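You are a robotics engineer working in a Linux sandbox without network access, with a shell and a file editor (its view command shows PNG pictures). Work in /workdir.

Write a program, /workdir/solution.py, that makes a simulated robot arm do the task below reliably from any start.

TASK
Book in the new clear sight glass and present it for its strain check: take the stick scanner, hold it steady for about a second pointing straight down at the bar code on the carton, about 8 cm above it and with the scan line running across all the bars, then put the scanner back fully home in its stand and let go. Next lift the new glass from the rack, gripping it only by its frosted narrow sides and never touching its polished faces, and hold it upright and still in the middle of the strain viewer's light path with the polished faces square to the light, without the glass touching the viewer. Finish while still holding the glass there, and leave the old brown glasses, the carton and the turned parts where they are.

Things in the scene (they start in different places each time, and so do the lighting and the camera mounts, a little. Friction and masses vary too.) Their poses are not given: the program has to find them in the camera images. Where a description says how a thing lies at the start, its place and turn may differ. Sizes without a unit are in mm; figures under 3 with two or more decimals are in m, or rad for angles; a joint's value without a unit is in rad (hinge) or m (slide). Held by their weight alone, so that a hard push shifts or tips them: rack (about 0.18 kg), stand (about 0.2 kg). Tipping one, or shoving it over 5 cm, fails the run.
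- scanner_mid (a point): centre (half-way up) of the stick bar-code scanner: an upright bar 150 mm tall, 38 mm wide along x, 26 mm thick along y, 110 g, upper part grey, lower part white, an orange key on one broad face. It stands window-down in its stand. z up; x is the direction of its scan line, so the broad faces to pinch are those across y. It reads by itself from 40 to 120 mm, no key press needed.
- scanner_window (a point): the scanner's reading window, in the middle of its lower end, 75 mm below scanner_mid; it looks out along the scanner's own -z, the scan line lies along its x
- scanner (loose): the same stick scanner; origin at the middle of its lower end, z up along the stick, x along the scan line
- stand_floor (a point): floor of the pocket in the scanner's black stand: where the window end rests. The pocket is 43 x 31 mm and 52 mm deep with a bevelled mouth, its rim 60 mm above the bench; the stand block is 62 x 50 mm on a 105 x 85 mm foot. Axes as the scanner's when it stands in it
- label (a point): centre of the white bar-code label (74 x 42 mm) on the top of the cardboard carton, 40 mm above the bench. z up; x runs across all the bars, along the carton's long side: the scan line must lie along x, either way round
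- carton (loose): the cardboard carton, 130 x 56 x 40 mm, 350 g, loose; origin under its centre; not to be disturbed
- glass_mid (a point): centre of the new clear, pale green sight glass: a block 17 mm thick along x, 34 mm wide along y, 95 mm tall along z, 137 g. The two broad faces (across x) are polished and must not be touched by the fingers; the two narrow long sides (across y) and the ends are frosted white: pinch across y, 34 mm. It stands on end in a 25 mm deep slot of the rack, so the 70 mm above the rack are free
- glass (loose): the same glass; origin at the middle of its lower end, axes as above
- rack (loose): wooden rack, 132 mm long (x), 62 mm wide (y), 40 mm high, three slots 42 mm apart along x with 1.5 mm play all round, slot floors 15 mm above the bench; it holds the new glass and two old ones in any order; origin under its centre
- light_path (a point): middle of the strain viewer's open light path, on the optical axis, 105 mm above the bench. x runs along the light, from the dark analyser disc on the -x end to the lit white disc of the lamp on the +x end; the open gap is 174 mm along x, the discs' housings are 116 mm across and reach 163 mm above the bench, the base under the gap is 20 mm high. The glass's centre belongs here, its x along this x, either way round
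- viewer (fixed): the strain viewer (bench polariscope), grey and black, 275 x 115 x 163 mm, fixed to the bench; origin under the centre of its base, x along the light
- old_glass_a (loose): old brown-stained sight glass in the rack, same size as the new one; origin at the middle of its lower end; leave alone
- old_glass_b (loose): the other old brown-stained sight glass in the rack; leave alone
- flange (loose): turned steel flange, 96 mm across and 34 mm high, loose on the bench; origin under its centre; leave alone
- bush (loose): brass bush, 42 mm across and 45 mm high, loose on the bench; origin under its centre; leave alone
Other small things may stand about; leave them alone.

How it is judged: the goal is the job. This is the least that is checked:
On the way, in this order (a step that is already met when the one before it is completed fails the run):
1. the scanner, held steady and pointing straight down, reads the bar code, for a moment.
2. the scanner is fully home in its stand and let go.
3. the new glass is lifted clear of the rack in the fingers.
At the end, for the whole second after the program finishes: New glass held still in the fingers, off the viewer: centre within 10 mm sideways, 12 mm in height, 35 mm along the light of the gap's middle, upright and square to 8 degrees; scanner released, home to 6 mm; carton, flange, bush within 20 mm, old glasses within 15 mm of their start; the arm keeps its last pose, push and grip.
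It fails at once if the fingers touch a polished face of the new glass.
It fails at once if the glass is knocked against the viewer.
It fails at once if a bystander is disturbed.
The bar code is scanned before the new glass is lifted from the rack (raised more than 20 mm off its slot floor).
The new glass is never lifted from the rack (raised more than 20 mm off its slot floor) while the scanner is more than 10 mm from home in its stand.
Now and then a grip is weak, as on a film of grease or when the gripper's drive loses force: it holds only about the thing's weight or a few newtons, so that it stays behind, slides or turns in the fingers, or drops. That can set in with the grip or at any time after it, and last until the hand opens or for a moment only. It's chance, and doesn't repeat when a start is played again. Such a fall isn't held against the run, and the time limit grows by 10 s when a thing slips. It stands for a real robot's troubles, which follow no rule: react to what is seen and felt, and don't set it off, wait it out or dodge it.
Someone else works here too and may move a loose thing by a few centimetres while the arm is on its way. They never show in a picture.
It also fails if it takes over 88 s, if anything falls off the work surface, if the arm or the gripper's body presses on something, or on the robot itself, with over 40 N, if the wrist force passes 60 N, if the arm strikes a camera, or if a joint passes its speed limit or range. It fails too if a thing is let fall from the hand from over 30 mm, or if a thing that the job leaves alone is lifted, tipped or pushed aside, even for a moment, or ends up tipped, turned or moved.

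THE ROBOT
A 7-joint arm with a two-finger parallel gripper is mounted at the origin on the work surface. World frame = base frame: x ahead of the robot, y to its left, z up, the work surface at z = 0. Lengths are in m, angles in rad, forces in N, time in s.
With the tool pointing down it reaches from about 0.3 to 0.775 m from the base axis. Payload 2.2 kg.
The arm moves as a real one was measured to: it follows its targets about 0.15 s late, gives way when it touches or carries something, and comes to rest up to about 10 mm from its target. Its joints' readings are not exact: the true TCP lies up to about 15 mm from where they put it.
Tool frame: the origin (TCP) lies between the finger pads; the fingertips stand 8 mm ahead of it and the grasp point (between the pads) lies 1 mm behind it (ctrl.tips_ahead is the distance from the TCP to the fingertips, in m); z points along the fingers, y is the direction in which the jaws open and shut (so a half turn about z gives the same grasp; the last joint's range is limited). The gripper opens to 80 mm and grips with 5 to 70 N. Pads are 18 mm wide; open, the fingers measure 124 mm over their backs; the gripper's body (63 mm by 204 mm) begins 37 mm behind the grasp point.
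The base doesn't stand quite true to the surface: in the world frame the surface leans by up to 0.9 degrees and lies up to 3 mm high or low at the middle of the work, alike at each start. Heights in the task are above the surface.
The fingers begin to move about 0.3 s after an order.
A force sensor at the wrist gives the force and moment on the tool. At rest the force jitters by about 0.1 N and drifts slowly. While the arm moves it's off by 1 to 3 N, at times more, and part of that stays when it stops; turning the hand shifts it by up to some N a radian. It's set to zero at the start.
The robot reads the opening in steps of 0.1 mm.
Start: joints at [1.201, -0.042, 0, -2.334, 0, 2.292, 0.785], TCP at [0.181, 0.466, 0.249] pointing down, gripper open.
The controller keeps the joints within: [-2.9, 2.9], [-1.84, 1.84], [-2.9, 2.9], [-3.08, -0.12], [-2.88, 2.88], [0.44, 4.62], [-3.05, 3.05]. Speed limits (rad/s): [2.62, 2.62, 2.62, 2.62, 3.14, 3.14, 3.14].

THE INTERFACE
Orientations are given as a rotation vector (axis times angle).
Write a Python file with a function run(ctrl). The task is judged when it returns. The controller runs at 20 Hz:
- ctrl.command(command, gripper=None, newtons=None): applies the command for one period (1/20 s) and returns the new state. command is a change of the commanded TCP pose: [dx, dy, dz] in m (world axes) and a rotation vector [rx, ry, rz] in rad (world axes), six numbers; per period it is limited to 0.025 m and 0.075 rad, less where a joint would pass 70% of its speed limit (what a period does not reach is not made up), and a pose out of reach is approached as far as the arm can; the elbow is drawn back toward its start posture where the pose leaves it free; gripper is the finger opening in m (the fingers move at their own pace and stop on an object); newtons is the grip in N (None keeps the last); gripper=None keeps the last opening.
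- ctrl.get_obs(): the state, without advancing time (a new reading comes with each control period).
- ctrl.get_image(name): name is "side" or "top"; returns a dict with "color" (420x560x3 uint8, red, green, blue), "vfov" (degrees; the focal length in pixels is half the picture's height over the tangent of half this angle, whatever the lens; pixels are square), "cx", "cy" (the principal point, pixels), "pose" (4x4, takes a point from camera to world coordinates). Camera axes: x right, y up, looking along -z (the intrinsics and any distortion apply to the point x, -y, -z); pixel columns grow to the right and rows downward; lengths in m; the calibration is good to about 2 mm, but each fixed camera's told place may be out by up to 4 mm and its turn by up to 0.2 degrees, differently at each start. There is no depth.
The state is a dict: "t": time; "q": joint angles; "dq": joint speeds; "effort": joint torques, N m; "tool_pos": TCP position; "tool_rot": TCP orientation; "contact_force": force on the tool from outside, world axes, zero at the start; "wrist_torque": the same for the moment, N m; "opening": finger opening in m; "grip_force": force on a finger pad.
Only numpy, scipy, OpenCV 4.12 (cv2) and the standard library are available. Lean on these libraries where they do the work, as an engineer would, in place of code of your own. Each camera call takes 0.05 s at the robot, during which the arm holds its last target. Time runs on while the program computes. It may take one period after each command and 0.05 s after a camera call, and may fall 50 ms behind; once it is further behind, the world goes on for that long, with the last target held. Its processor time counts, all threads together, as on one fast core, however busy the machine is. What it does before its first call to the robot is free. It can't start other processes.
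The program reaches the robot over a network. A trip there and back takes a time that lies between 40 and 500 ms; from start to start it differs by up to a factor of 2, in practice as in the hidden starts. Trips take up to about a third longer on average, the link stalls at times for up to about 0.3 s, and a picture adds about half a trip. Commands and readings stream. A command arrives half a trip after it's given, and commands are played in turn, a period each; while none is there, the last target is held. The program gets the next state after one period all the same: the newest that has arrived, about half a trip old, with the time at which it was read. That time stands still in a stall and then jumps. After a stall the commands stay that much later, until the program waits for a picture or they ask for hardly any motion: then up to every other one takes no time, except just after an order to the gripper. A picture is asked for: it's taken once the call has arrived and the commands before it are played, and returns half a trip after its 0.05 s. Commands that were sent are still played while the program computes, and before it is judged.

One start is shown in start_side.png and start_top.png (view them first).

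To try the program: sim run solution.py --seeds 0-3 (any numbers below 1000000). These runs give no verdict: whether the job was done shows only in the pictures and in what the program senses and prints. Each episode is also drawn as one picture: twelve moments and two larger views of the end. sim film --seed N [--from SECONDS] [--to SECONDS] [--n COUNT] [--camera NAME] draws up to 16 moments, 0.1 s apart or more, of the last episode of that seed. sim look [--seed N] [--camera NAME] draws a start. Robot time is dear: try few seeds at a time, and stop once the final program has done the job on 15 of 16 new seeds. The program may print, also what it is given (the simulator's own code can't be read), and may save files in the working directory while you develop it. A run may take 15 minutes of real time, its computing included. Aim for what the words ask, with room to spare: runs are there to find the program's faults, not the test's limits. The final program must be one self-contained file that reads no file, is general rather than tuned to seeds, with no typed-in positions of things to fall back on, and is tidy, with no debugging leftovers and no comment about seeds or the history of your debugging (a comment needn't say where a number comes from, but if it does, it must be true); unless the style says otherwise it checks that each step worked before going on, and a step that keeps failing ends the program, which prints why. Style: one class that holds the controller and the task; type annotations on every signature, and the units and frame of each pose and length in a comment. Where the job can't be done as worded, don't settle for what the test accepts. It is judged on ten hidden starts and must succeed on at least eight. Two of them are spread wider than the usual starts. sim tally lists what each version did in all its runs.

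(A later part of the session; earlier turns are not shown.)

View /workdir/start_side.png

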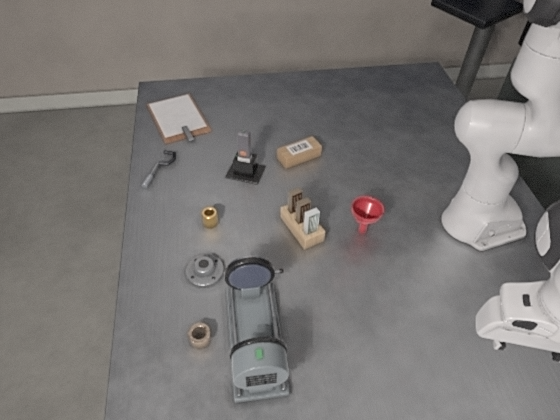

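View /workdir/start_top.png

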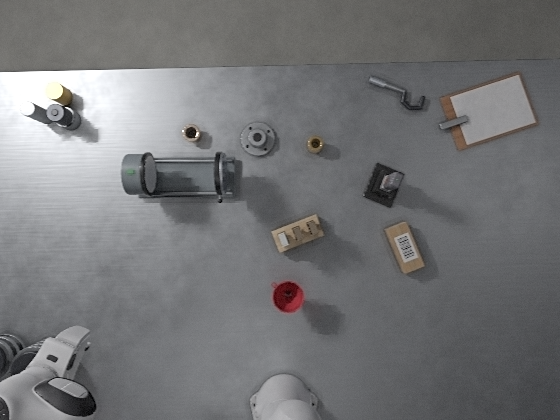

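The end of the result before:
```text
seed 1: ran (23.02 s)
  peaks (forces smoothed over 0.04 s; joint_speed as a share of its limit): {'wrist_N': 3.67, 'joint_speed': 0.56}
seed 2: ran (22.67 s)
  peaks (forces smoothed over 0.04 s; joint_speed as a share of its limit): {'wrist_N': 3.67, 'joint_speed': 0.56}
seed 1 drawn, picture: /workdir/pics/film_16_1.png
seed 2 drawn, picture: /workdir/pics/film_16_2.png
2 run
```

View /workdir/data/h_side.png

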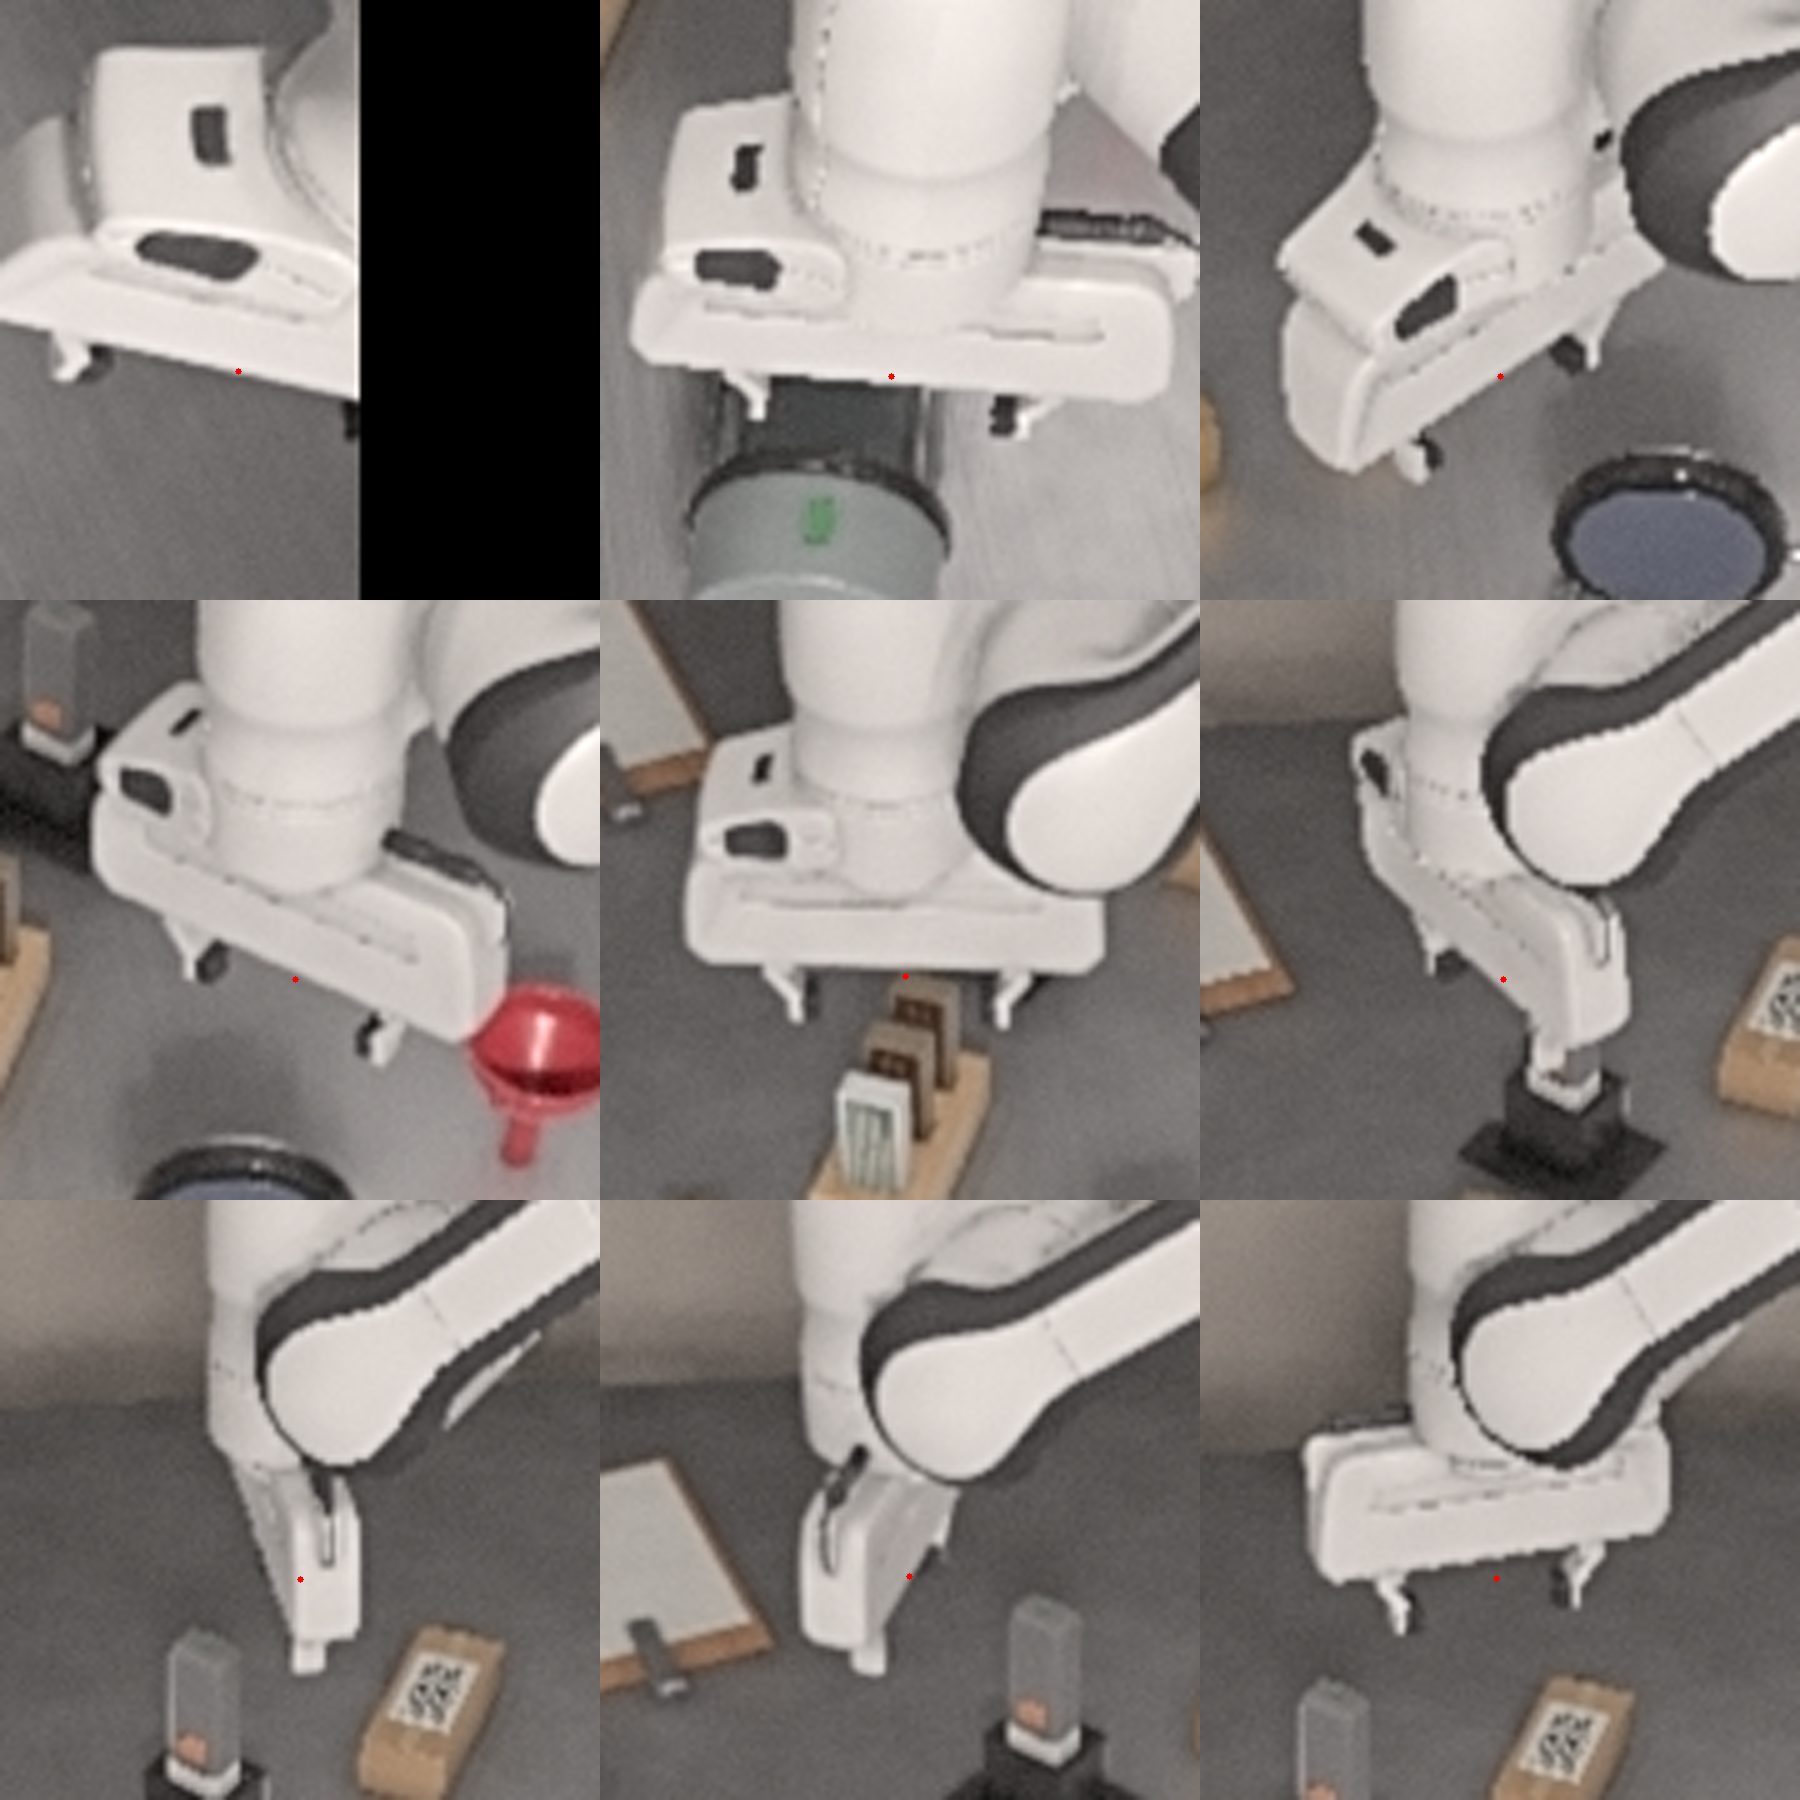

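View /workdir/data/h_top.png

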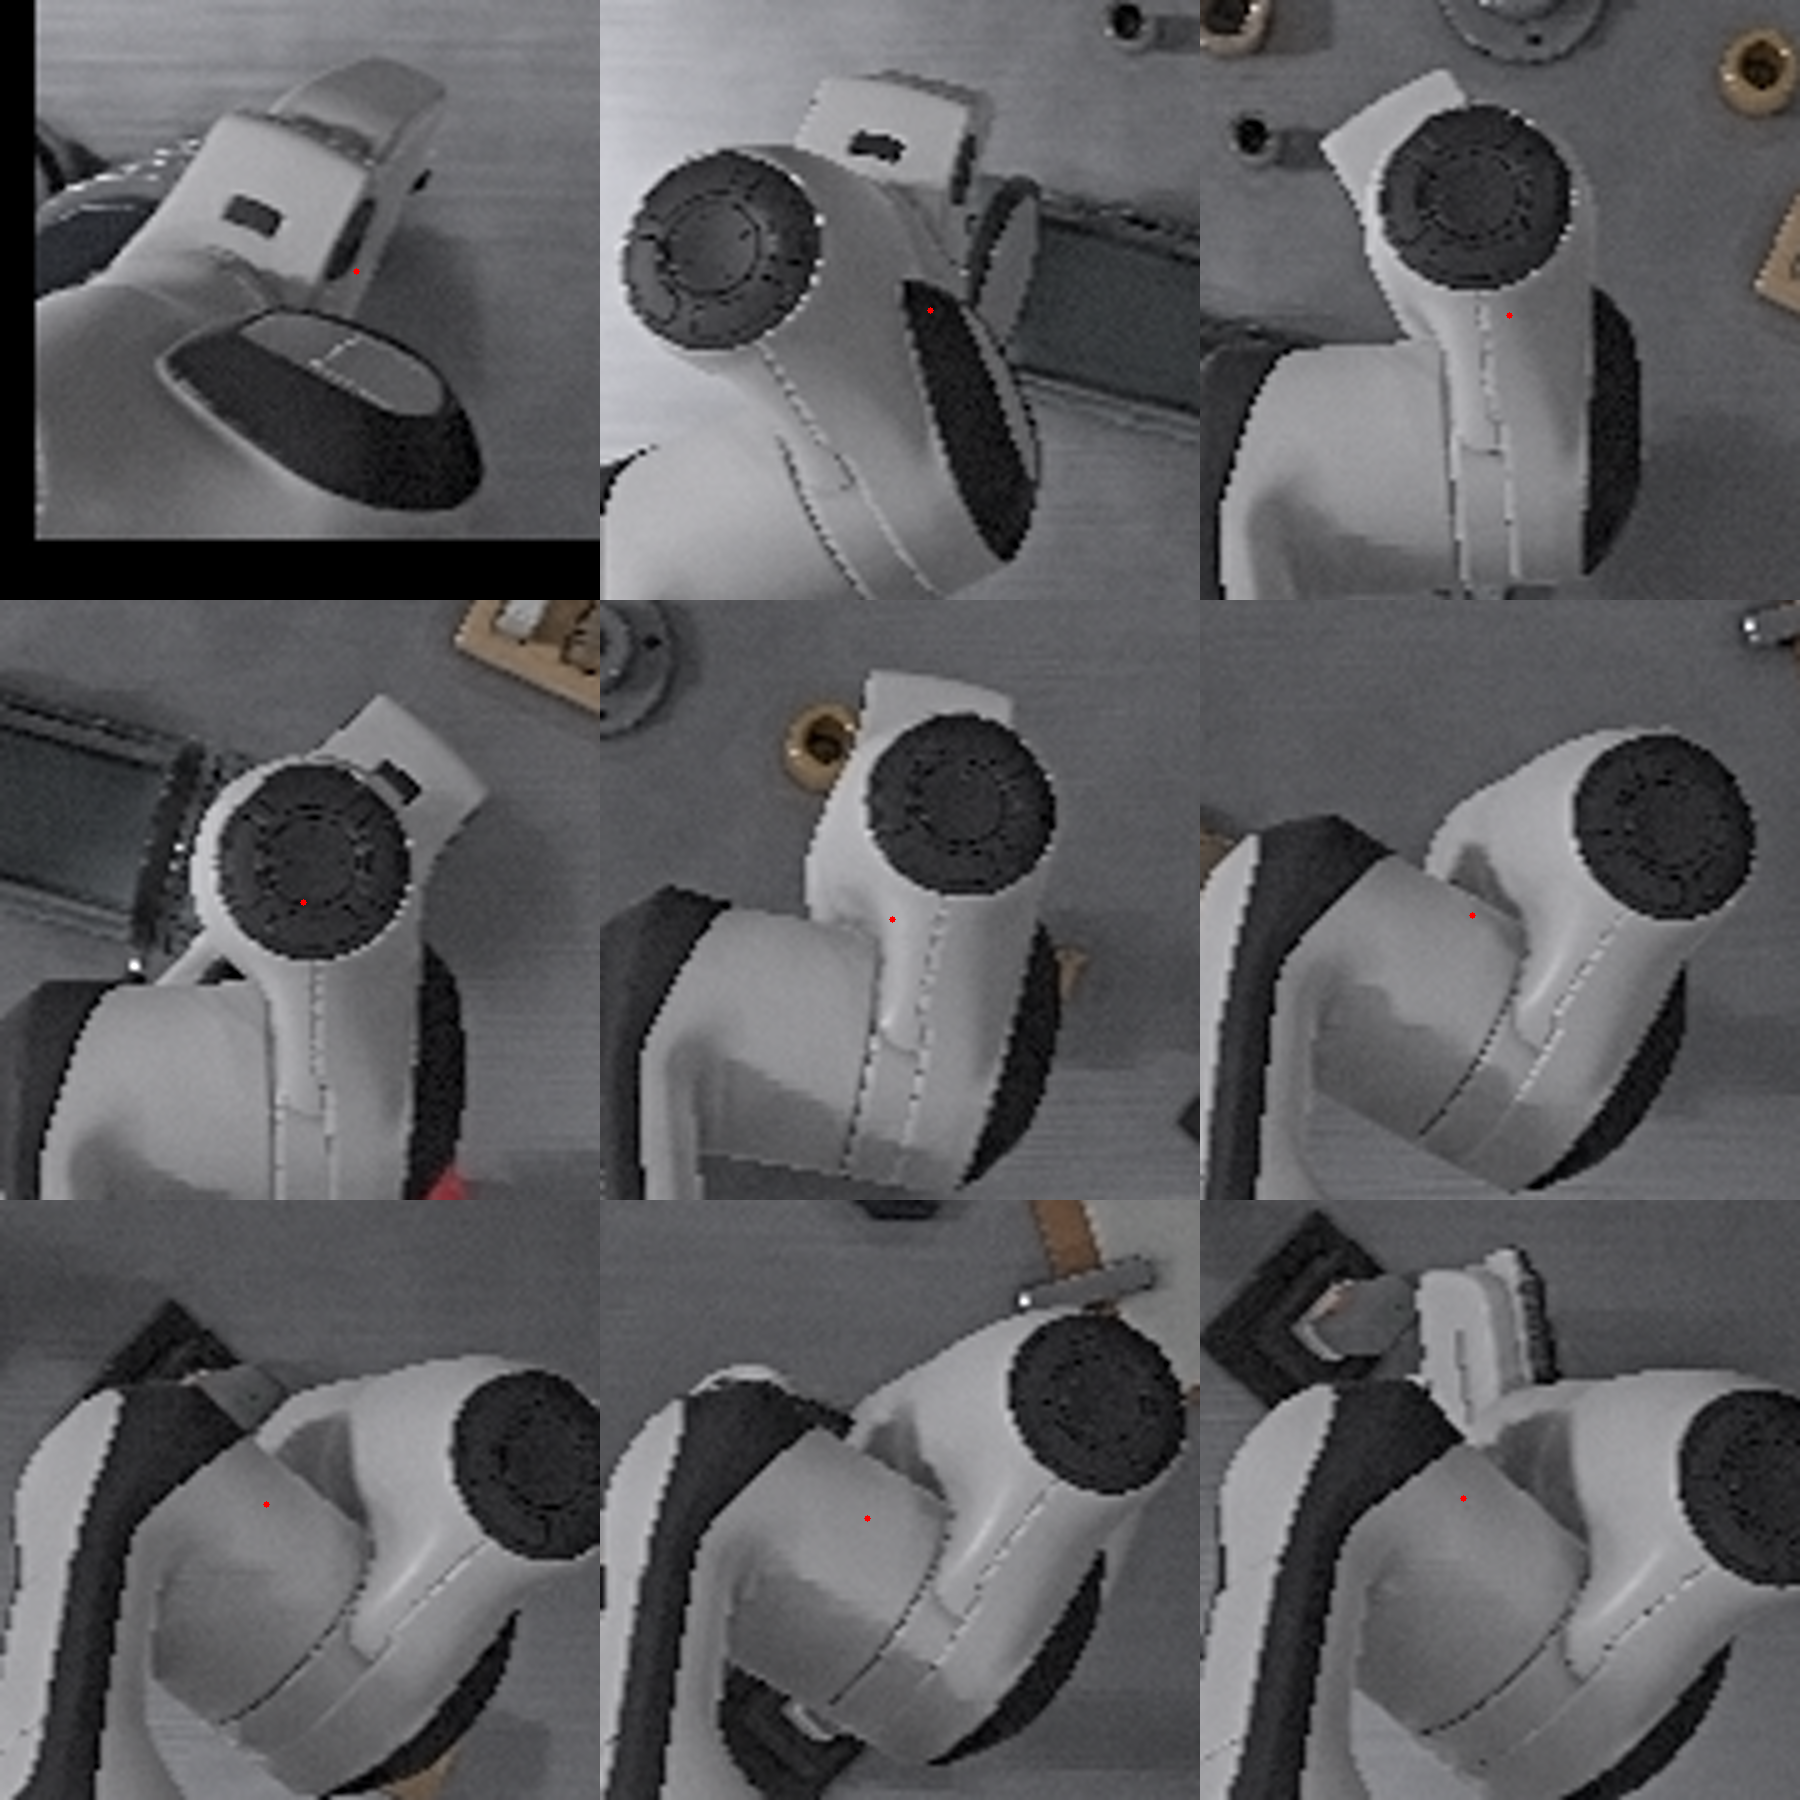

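```bash
cd /workdir; python3 -c "import matplotlib" ; cat > dev/l.py <<'E'
import pickle,numpy as np
from scipy.spatial.transform import Rotation as Ro
np.set_printoptions(precision=1,suppress=True,linewidth=200)
d=pickle.load(open('data/hand0.pkl','rb'))
L=d['log']
for i,(P,r,o) in enumerate(L):
    if 45<i<100 or i>len(L)-105 and i%2==0:
        print(i,round(o['t'],3),P*1e3,(o['tool_pos']-P)*1e3,np.degrees((Ro.from_rotvec(o['tool_rot'])*Ro.from_rotvec(r).inv()).as_rotvec()),o['contact_force'],o['wrist_torque']*10)
for k in (0,1):
  d=pickle.load(open(f'data/hand{k}.pkl','rb'));L=d['log']
  for s in d['shots'][1:]:
    P,r,o=min(L,key=lambda l:abs(l[2]['t']-s['obs']['t']))
    print(o['t'],(o['tool_pos']-P)*1e3,np.degrees((Ro.from_rotvec(o['tool_rot'])*Ro.from_rotvec(r).inv()).as_rotvec()),o['contact_force'],np.degrees(o['q']))
E
python3 dev/l.py
```

View /workdir/pics/film_16_2.png

```text
46 2.85 [509.9 280.3 219.4] [-3.2  5.4 -0.8] [-0.2 -0.4 -1.9] [-0. -0.  0.] [-0.3  0.1 -0. ]
47 2.9 [511.9 273.3 218.8] [-5.1 12.2 -0.2] [-0.2 -0.4 -3.5] [-0.2  0.  -0. ] [-0.1  0.1 -0. ]
48 2.95 [514.5 264.2 217.9] [-7.6 21.1  0.7] [-0.2 -0.4 -5.5] [-0.4  0.2  0.2] [ 0.3  0.4 -0. ]
49 3.0 [517.7 253.2 216.9] [-10.   30.8   1.7] [-0.2 -0.4 -7.6] [-0.4  0.8  0.2] [ 0.9  0.8 -0.2]
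50 3.05 [521.3 240.5 215.7] [-11.9  40.3   2.9] [-0.2 -0.4 -9.7] [-0.5  0.2  0.4] [ 1.2  0.8 -0. ]
51 3.1 [525.3 226.6 214.4] [-13.2  48.7   3.8] [ -0.2  -0.3 -11.8] [-0.3  2.3 -0.2] [ 1.6  0.5 -0.1]
52 3.15 [529.5 211.8 213. ] [-14.1  55.2   4.3] [ -0.3  -0.2 -13.6] [0.3 1.2 1.3] [ 1.5  0.3 -0.1]
53 3.2 [534.  196.3 211.5] [-14.6  59.6   4.2] [ -0.4  -0.  -15.2] [-1.3  0.7  0.8] [ 1.4  0.4 -0.1]
54 3.25 [538.5 180.5 210. ] [-14.8  62.1   3.8] [ -0.5   0.2 -16.5] [-1.4  0.9  0.1] [ 0.8  0.1 -0.1]
55 3.3 [543.  164.7 208.5] [-14.7  62.7   3.3] [ -0.7   0.4 -17.4] [ 0.5 -1.2  0.3] [ 0.4 -0.1 -0. ]
56 3.35 [547.5 149.2 207. ] [-14.5  62.    2.8] [ -0.8   0.7 -18. ] [ 1.3 -1.2  1.2] [ 0.  -0.2 -0.1]
57 3.4 [551.7 134.3 205.6] [-14.   60.1   2.5] [ -0.9   0.8 -18.3] [ 0.  -0.   0.5] [-0.2 -0.3  0.1]
58 3.45 [555.7 120.4 204.3] [-13.5  57.1   2.4] [ -0.9   1.  -18.2] [-0.2  1.3  0.4] [-0.4 -0.6  0.1]
59 3.5 [559.3 107.8 203.1] [-12.8  53.2   2.4] [ -0.9   1.  -17.7] [-0.   0.6  0.5] [-0.7 -0.6 -0. ]
60 3.55 [562.5  96.8 202.1] [-12.1  48.2   2.5] [ -0.9   1.  -16.8] [ 1.6  0.4 -0.2] [-0.9 -0.7 -0. ]
61 3.6 [565.1  87.6 201.2] [-11.3  42.2   2.7] [ -0.8   1.  -15.5] [-0.3 -0.6  0.5] [-0.9 -0.6  0.1]
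62 3.65 [567.1  80.7 200.6] [-10.3  34.9   2.9] [ -0.8   1.  -13.9] [ 0.7 -2.4 -0.1] [-1.1 -0.5  0.1]
63 3.7 [568.4  76.3 200.1] [-9.  26.4  3.1] [ -0.7   1.  -11.9] [ 0.6 -2.4  0.4] [-1.4 -0.7  0.2]
64 3.75 [568.8  74.8 200. ] [-7.3 16.7  3.2] [-0.7  1.  -9.6] [-0.2 -0.6  0.8] [-1.5 -0.5  0.2]
65 3.8 [568.8  74.8 200. ] [-5.7  7.3  3.2] [-0.6  0.9 -7.2] [ 0.5 -0.1  1.6] [-1.7 -0.6  0.3]
66 3.85 [568.8  74.8 200. ] [-4.5  0.2  3.1] [-0.6  0.9 -5.3] [-0.6 -1.5  1.9] [-2.2 -0.7  0.2]
67 3.9 [568.8  74.8 200. ] [-3.9 -4.   2.9] [-0.5  0.9 -3.8] [-0.1 -1.1  0.6] [-2.4 -0.6  0.3]
68 3.95 [568.8  74.8 200. ] [-3.6 -5.3  2.5] [-0.5  0.9 -2.8] [ 0.6 -1.   0.3] [-1.9 -0.6  0.2]
69 4.0 [568.8  74.8 200. ] [-3.7 -4.3  2.3] [-0.4  0.9 -2.1] [ 0.5  0.2 -0.1] [-1.2 -0.4  0.1]
70 4.05 [568.8  74.8 200. ] [-3.9 -2.2  2. ] [-0.4  0.9 -1.6] [ 1.2 -0.6 -0.7] [-0.7 -0.3  0. ]
71 4.1 [568.8  74.8 200. ] [-4.1  0.1  1.9] [-0.3  0.9 -1.3] [ 0.1  0.1 -0.1] [-0.1 -0.3 -0.1]
72 4.15 [568.8  74.8 200. ] [-4.3  1.8  1.8] [-0.3  0.9 -1.1] [-0.7  0.7  0.2] [ 0.1 -0.2 -0. ]
73 4.2 [568.8  74.8 200. ] [-4.4  2.5  1.8] [-0.2  0.9 -1. ] [-0.3  0.5  0.2] [-0.2 -0.3  0.1]
74 4.25 [568.8  74.8 200. ] [-4.3  2.5  1.8] [-0.2  0.9 -1. ] [-0.1  0.4  0. ] [-0.3 -0.3 -0. ]
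75 4.3 [568.8  74.8 200. ] [-4.3  2.1  1.7] [-0.2  0.9 -0.9] [0.2 0.2 0. ] [-0.5 -0.4 -0. ]
76 4.35 [568.8  74.8 200. ] [-4.2  1.5  1.7] [-0.1  0.9 -1. ] [-0.1  0.1 -0.1] [-0.7 -0.3 -0. ]
77 4.4 [568.8  74.8 200. ] [-4.1  1.1  1.6] [-0.1  0.9 -1. ] [-0.1 -0.  -0.1] [-0.8 -0.4 -0. ]
78 4.45 [568.8  74.8 200. ] [-4.1  0.8  1.6] [-0.1  1.  -1. ] [0.2 0.2 0.2] [-0.7 -0.5 -0. ]
79 4.767 [568.5  74.6 200. ] [-3.8  1.7  1.4] [ 0.1  1.  -0.7] [0.1 0.3 0.2] [-0.6 -0.3  0.1]
80 4.817 [567.6  74.3 200. ] [-2.9  2.   1.4] [ 0.1  1.  -0.1] [0.2 0.2 0.1] [-0.7 -0.4  0. ]
81 4.867 [566.1  73.6 200. ] [-1.4  2.6  1.4] [0.1 1.  0.9] [0.2 0.1 0.1] [-0.6 -0.3 -0.1]
82 4.917 [564.1  72.8 200. ] [0.6 3.4 1.4] [0.1 1.  2.2] [0.2 0.1 0.1] [-0.5 -0.4 -0. ]
83 4.967 [561.6  71.8 200. ] [3.1 4.3 1.3] [0.2 1.  3.8] [-0.   0.2  0.1] [-0.5 -0.3 -0. ]
84 5.017 [558.7  70.5 200. ] [6.  5.1 1.2] [0.2 1.  5.7] [-0.   0.4 -0.1] [-0.5 -0.5  0.1]
85 5.067 [555.3  69.1 200. ] [9.  5.8 0.8] [0.2 1.  7.5] [ 0.1  0.2 -0.2] [-0.4 -0.6  0.1]
86 5.117 [551.6  67.6 200. ] [11.9  6.3 -0.1] [0.2 1.2 9.1] [ 0.2 -0.6 -0.3] [-0.6 -0.6  0.1]
87 5.167 [547.6  65.9 200. ] [14.9  7.  -1.5] [ 0.2  1.3 10.6] [-0.3 -0.4 -0.3] [-0.6 -0.7  0.1]
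88 5.217 [543.3  64.1 200. ] [17.7  7.8 -3.1] [ 0.2  1.4 11.9] [ 0.6 -0.1 -1.4] [-0.5 -0.8  0.1]
89 5.267 [538.7  62.1 200. ] [20.2  8.6 -4.6] [ 0.3  1.5 13.1] [0.9 0.4 0.1] [-0.5 -0.8  0.1]
90 5.317 [533.9  60.1 200. ] [22.3  9.5 -5.8] [ 0.3  1.6 14.1] [ 0.8  0.6 -1.7] [-0.5 -0.9  0.1]
91 5.367 [528.9  58.1 200. ] [24.  10.4 -6.5] [ 0.4  1.7 15. ] [ 0.1  1.  -1.3] [-0.4 -0.9  0. ]
92 5.417 [523.8  55.9 200. ] [25.3 11.3 -6.7] [ 0.5  1.8 15.8] [-0.9  1.3 -0.3] [-0.5 -0.9  0.1]
93 5.467 [518.6  53.7 200. ] [26.3 11.9 -6.5] [ 0.6  1.8 16.4] [-0.   0.  -0.4] [-0.5 -0.8 -0.1]
94 5.517 [513.3  51.5 200. ] [26.9 12.4 -6.1] [ 0.7  1.8 16.9] [-1.7 -0.2  0.5] [-0.5 -0.6  0. ]
95 5.567 [508.1  49.3 200. ] [27.2 12.6 -5.7] [ 0.7  1.8 17.3] [-1.1  1.4  0.3] [-0.5 -0.7 -0. ]
96 5.617 [502.8  47.1 200. ] [27.3 12.6 -5.4] [ 0.8  1.8 17.5] [0.  0.3 0.5] [-0.6 -0.6  0. ]
97 5.667 [497.6  44.9 200. ] [27.2 12.5 -5.1] [ 0.8  1.9 17.7] [ 0.6 -0.5 -1.4] [-0.6 -0.7  0. ]
98 5.717 [492.5  42.8 200. ] [26.9 12.3 -5. ] [ 0.8  1.9 17.6] [ 1.3 -0.7  0.8] [-0.7 -0.6 -0.1]
99 5.767 [487.5  40.7 200. ] [26.4 12.1 -5. ] [ 0.8  1.9 17.5] [ 0.4 -1.1  1.2] [-0.7 -0.5 -0.1]
272 15.75 [ 431.1 -341.   220. ] [ 1.5  1.8 -2.8] [1.3 0.8 0.7] [-0.5  0.3  0.2] [-0.6 -0.8 -0. ]
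274 15.85 [ 431.1 -341.   220. ] [ 2.   2.4 -3.1] [1.3 0.8 0.6] [-0.6  0.3  0.2] [-0.5 -0.7 -0. ]
276 15.95 [ 431.1 -341.   220. ] [ 2.1  2.4 -3.2] [1.3 0.8 0.5] [-0.2  0.1  0.1] [-0.5 -0.6  0. ]
278 16.05 [ 431.1 -341.   220. ] [ 1.9  2.1 -3.3] [1.3 0.8 0.4] [-0.5  0.1  0.2] [-0.7 -0.5 -0. ]
280 16.417 [ 431.2 -341.   220. ] [ 1.9  2.  -3.6] [1.3 0.8 0.4] [-0.5  0.1  0.3] [-0.7 -0.6 -0. ]
282 16.517 [ 431.6 -341.   220. ] [ 1.5  1.9 -3.7] [1.3 0.8 0.4] [-0.4  0.   0.2] [-0.7 -0.5 -0.1]
284 16.617 [ 432.1 -341.   220. ] [ 1.   2.  -3.7] [1.3 0.8 0.4] [-0.7  0.1 -0.1] [-0.7 -0.7 -0.1]
286 16.717 [ 432.7 -341.   220. ] [ 0.7  2.2 -3.7] [1.3 0.8 0.4] [-0.5 -0.1  0.2] [-0.7 -0.6  0. ]
288 16.792 [ 433.1 -341.   220. ] [ 0.5  2.4 -3.8] [1.3 0.7 0.4] [-0.5 -0.1  0. ] [-0.7 -0.6  0.1]
290 16.792 [ 433.1 -341.   220. ] [ 0.5  2.4 -3.8] [1.3 0.7 0.4] [-0.5 -0.1  0. ] [-0.7 -0.6  0.1]
292 17.017 [ 433.1 -341.   220. ] [ 1.1  2.8 -3.9] [1.3 0.7 0.4] [-0.2 -0.   0.1] [-0.6 -0.6  0. ]
294 17.117 [ 433.1 -341.   220. ] [ 1.1  2.8 -3.9] [1.3 0.7 0.4] [-0.4  0.1 -0. ] [-0.6 -0.6  0. ]
296 17.217 [ 433.2 -341.   220. ] [ 1.1  2.8 -4. ] [1.3 0.7 0.4] [-0.5  0.   0. ] [-0.6 -0.7  0.1]
298 17.317 [ 433.6 -341.   220. ] [ 0.7  2.8 -4.1] [1.3 0.7 0.4] [-0.5  0.   0. ] [-0.7 -0.6 -0. ]
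300 17.417 [ 434.1 -341.   220. ] [ 0.2  2.8 -4.1] [1.3 0.7 0.4] [-0.4  0.1  0. ] [-0.6 -0.6 -0.1]
302 17.517 [ 434.7 -341.   220. ] [-0.4  2.8 -4.2] [1.3 0.7 0.4] [-0.4 -0.1  0.1] [-0.6 -0.7 -0.1]
304 17.617 [ 435.1 -341.   220. ] [-0.6  2.9 -4.2] [1.3 0.7 0.4] [-0.4 -0.2  0.2] [-0.7 -0.6  0. ]
306 17.717 [ 435.1 -341.   220. ] [-0.3  3.2 -4.2] [1.3 0.6 0.4] [-0.4 -0.2 -0.2] [-0.6 -0.8  0.1]
308 17.817 [ 435.1 -341.   220. ] [ 0.1  3.5 -4.2] [1.3 0.6 0.4] [-0.2 -0.1  0. ] [-0.7 -0.6 -0. ]
310 17.917 [ 435.1 -341.   220. ] [ 0.3  3.6 -4.3] [1.3 0.6 0.4] [-0.5 -0.2  0.1] [-0.6 -0.7  0. ]
312 18.017 [ 435.1 -340.9  220. ] [ 0.3  3.6 -4.3] [1.3 0.6 0.4] [-0.6 -0.2  0.1] [-0.6 -0.5  0. ]
314 18.117 [ 435.1 -340.5  220. ] [ 0.3  3.2 -4.3] [1.3 0.6 0.4] [-0.3 -0.   0. ] [-0.6 -0.7  0.1]
316 18.217 [ 435.1 -340.   220. ] [ 0.3  2.5 -4.4] [1.3 0.6 0.4] [-0.4  0.1  0.1] [-0.7 -0.4 -0.1]
318 18.317 [ 435.1 -339.4  220. ] [ 0.3  2.  -4.4] [1.3 0.6 0.4] [-0.2  0.  -0. ] [-0.6 -0.6 -0. ]
320 18.417 [ 435.1 -339.   220. ] [ 0.5  1.9 -4.5] [1.3 0.6 0.4] [-0.6 -0.2  0. ] [-0.7 -0.5 -0.1]
322 18.517 [ 435.1 -339.   220. ] [ 0.8  2.2 -4.5] [1.3 0.6 0.4] [-0.4  0.5 -0.3] [-0.6 -0.4 -0.1]
324 18.617 [ 435.1 -339.   220. ] [ 1.1  2.6 -4.5] [1.3 0.6 0.4] [-0.7 -0.  -0. ] [-0.7 -0.6 -0. ]
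326 18.717 [ 435.1 -339.   220. ] [ 1.3  2.9 -4.4] [1.3 0.6 0.4] [-0.3  0.1 -0. ] [-0.7 -0.5  0.1]
328 18.817 [ 435.1 -338.9  220. ] [ 1.3  2.9 -4.4] [1.3 0.6 0.4] [-0.3  0.1  0. ] [-0.6 -0.4 -0.1]
330 18.917 [ 435.1 -338.5  220. ] [ 1.3  2.4 -4.4] [1.3 0.6 0.4] [-0.5  0.   0.1] [-0.8 -0.5 -0.1]
332 18.967 [ 435.1 -338.   220. ] [ 1.2  1.8 -4.4] [1.3 0.6 0.4] [-0.4  0.2 -0. ] [-0.6 -0.6  0. ]
334 18.967 [ 435.1 -337.4  220. ] [ 1.2  1.2 -4.4] [1.3 0.6 0.4] [-0.4  0.2 -0. ] [-0.6 -0.6  0. ]
336 19.217 [ 435.1 -337.   220. ] [ 1.4  1.1 -4.4] [1.3 0.6 0.4] [-0.5  0.  -0.1] [-0.7 -0.5 -0. ]
338 19.317 [ 435.1 -337.   220. ] [ 1.7  1.3 -4.3] [1.3 0.6 0.4] [-0.3  0.1  0.1] [-0.6 -0.7 -0.1]
340 19.417 [ 435.1 -337.   220. ] [ 1.9  1.7 -4.3] [1.3 0.6 0.4] [-0.5  0.1 -0.2] [-0.6 -0.6  0. ]
342 19.517 [ 435.1 -337.   220. ] [ 2.2  2.  -4.2] [1.3 0.6 0.4] [-0.3 -0.  -0. ] [-0.7 -0.6 -0. ]
344 19.617 [ 435.  -337.1  220. ] [ 2.4  2.3 -4.2] [1.3 0.6 0.4] [-0.6 -0.  -0.1] [-0.6 -0.6 -0. ]
346 19.717 [ 434.3 -337.8  220. ] [ 3.2  3.  -4.2] [1.3 0.6 0.4] [-0.3 -0.1  0.1] [-0.7 -0.6  0.1]
348 19.817 [ 433.1 -339.   220. ] [ 4.2  4.  -4.2] [1.3 0.6 0.4] [-0.5  0.   0. ] [-0.7 -0.6  0. ]
350 19.917 [ 432.  -340.1  220. ] [ 5.3  5.1 -4.2] [1.3 0.6 0.4] [-0.6  0.1  0. ] [-0.7 -0.6 -0.1]
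352 20.017 [ 431.2 -340.9  220. ] [ 5.8  5.5 -4.2] [1.3 0.6 0.4] [-0.6 -0.   0.1] [-0.5 -0.6 -0. ]
354 20.117 [ 431.1 -341.   220. ] [ 5.1  4.6 -4.2] [1.2 0.6 0.3] [-0.2  0.2  0.1] [-0.5 -0.6 -0.1]
356 20.217 [ 431.1 -341.   220. ] [ 4.   3.1 -4.1] [1.2 0.6 0.1] [-0.4  0.2 -0.3] [-0.8 -0.6  0. ]
358 20.317 [ 431.1 -341.   220. ] [ 3.   1.8 -4.1] [1.2 0.6 0. ] [-0.4 -0.1  0.2] [-0.8 -0.5  0.1]
360 20.417 [ 431.1 -341.   220.1] [ 2.6  1.3 -4.1] [ 1.2  0.6 -0.1] [-0.6 -0.1 -0.1] [-0.7 -0.4  0. ]
362 20.517 [ 431.1 -341.   220.6] [ 2.7  1.5 -4.7] [ 1.2  0.6 -0. ] [-0.6 -0.  -0.2] [-0.7 -0.6  0. ]
364 20.617 [ 431.1 -341.   221.5] [ 2.9  1.7 -5.6] [1.2 0.6 0. ] [-0.3  0.2 -0.1] [-0.7 -0.6  0.1]
366 20.717 [ 431.1 -341.   222.4] [ 3.   1.8 -6.4] [1.2 0.6 0. ] [-0.3  0.1 -0.1] [-0.6 -0.6 -0. ]
368 20.817 [ 431.1 -341.   222.9] [ 2.9  1.7 -6.8] [1.2 0.6 0. ] [-0.6  0.2 -0. ] [-0.8 -0.6  0. ]
370 20.917 [ 431.1 -341.   223. ] [ 3.   1.6 -6.3] [1.2 0.5 0. ] [-0.4 -0.   0.1] [-0.5 -0.6 -0.1]
372 21.017 [ 431.1 -341.   223. ] [ 3.2  1.5 -5.4] [1.1 0.5 0.1] [-0.1  0.5  0.2] [-0.6 -0.6 -0. ]
374 21.117 [ 431.1 -341.   223. ] [ 3.3  1.4 -4.5] [1.1 0.4 0.1] [-0.5  0.2  0.2] [-0.6 -0.5 -0.1]
2.4833 [-1.3 -1.3 -1.2] [-0.4 -0.5 -0.6] [-0.1 -0.2 -0. ] [  41.7   13.1  -12.6 -118.7    3.   131.7   -5.4]
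4.45 [-4.1  0.8  1.6] [-0.1  1.  -1. ] [0.2 0.2 0.2] [  16.7   13.3   -9.3 -121.     3.   133.1  -74. ]
7.0667 [ 1.4  2.4 -3.1] [0.6 1.4 0.4] [ 0.1 -0.2  0. ] [  11.    -3.4   -7.7 -143.8    0.4  139.    -0.4]
8.7833 [ 1.   0.2 -2.5] [-0.8 -1.  -0.7] [-0.  -0.3 -0.2] [  -0.9   18.4   -6.6 -114.4    1.9  133.8  -44.9]
10.9 [-1.4  1.5 -0.2] [-0.7 -0.9  0.8] [-0.  -0.3  0.3] [ -12.4   20.5  -11.6 -111.2    5.1  132.4  -10.6]
12.3667 [ 1.4  1.8 -2.4] [1.  0.7 0.5] [-0.4 -0.2 -0.1] [ -21.4   14.2  -13.2 -120.5    5.1  133.1    3.2]
13.8833 [ 0.4  1.2 -1.8] [-0.8 -0.8  0.8] [-0.2  0.  -0.1] [-19.3  30.1  -8.6 -96.    4.9 126.8  38.1]
16.1 [ 1.9  2.  -3.4] [1.3 0.8 0.4] [-0.6  0.2  0.2] [ -25.5    9.2  -13.  -124.2    3.4  131.7   86.6]
Traceback (most recent call last):
  File "<string>", line 1, in <module>
    import matplotlib
ModuleNotFoundError: No module named 'matplotlib'
Traceback (most recent call last):
  File "/workdir/dev/l.py", line 10, in <module>
    d=pickle.load(open(f'data/hand{k}.pkl','rb'));L=d['log']
                  ~~~~^^^^^^^^^^^^^^^^^^^^^^^^^^
FileNotFoundError: [Errno 2] No such file or directory: 'data/hand1.pkl'
```

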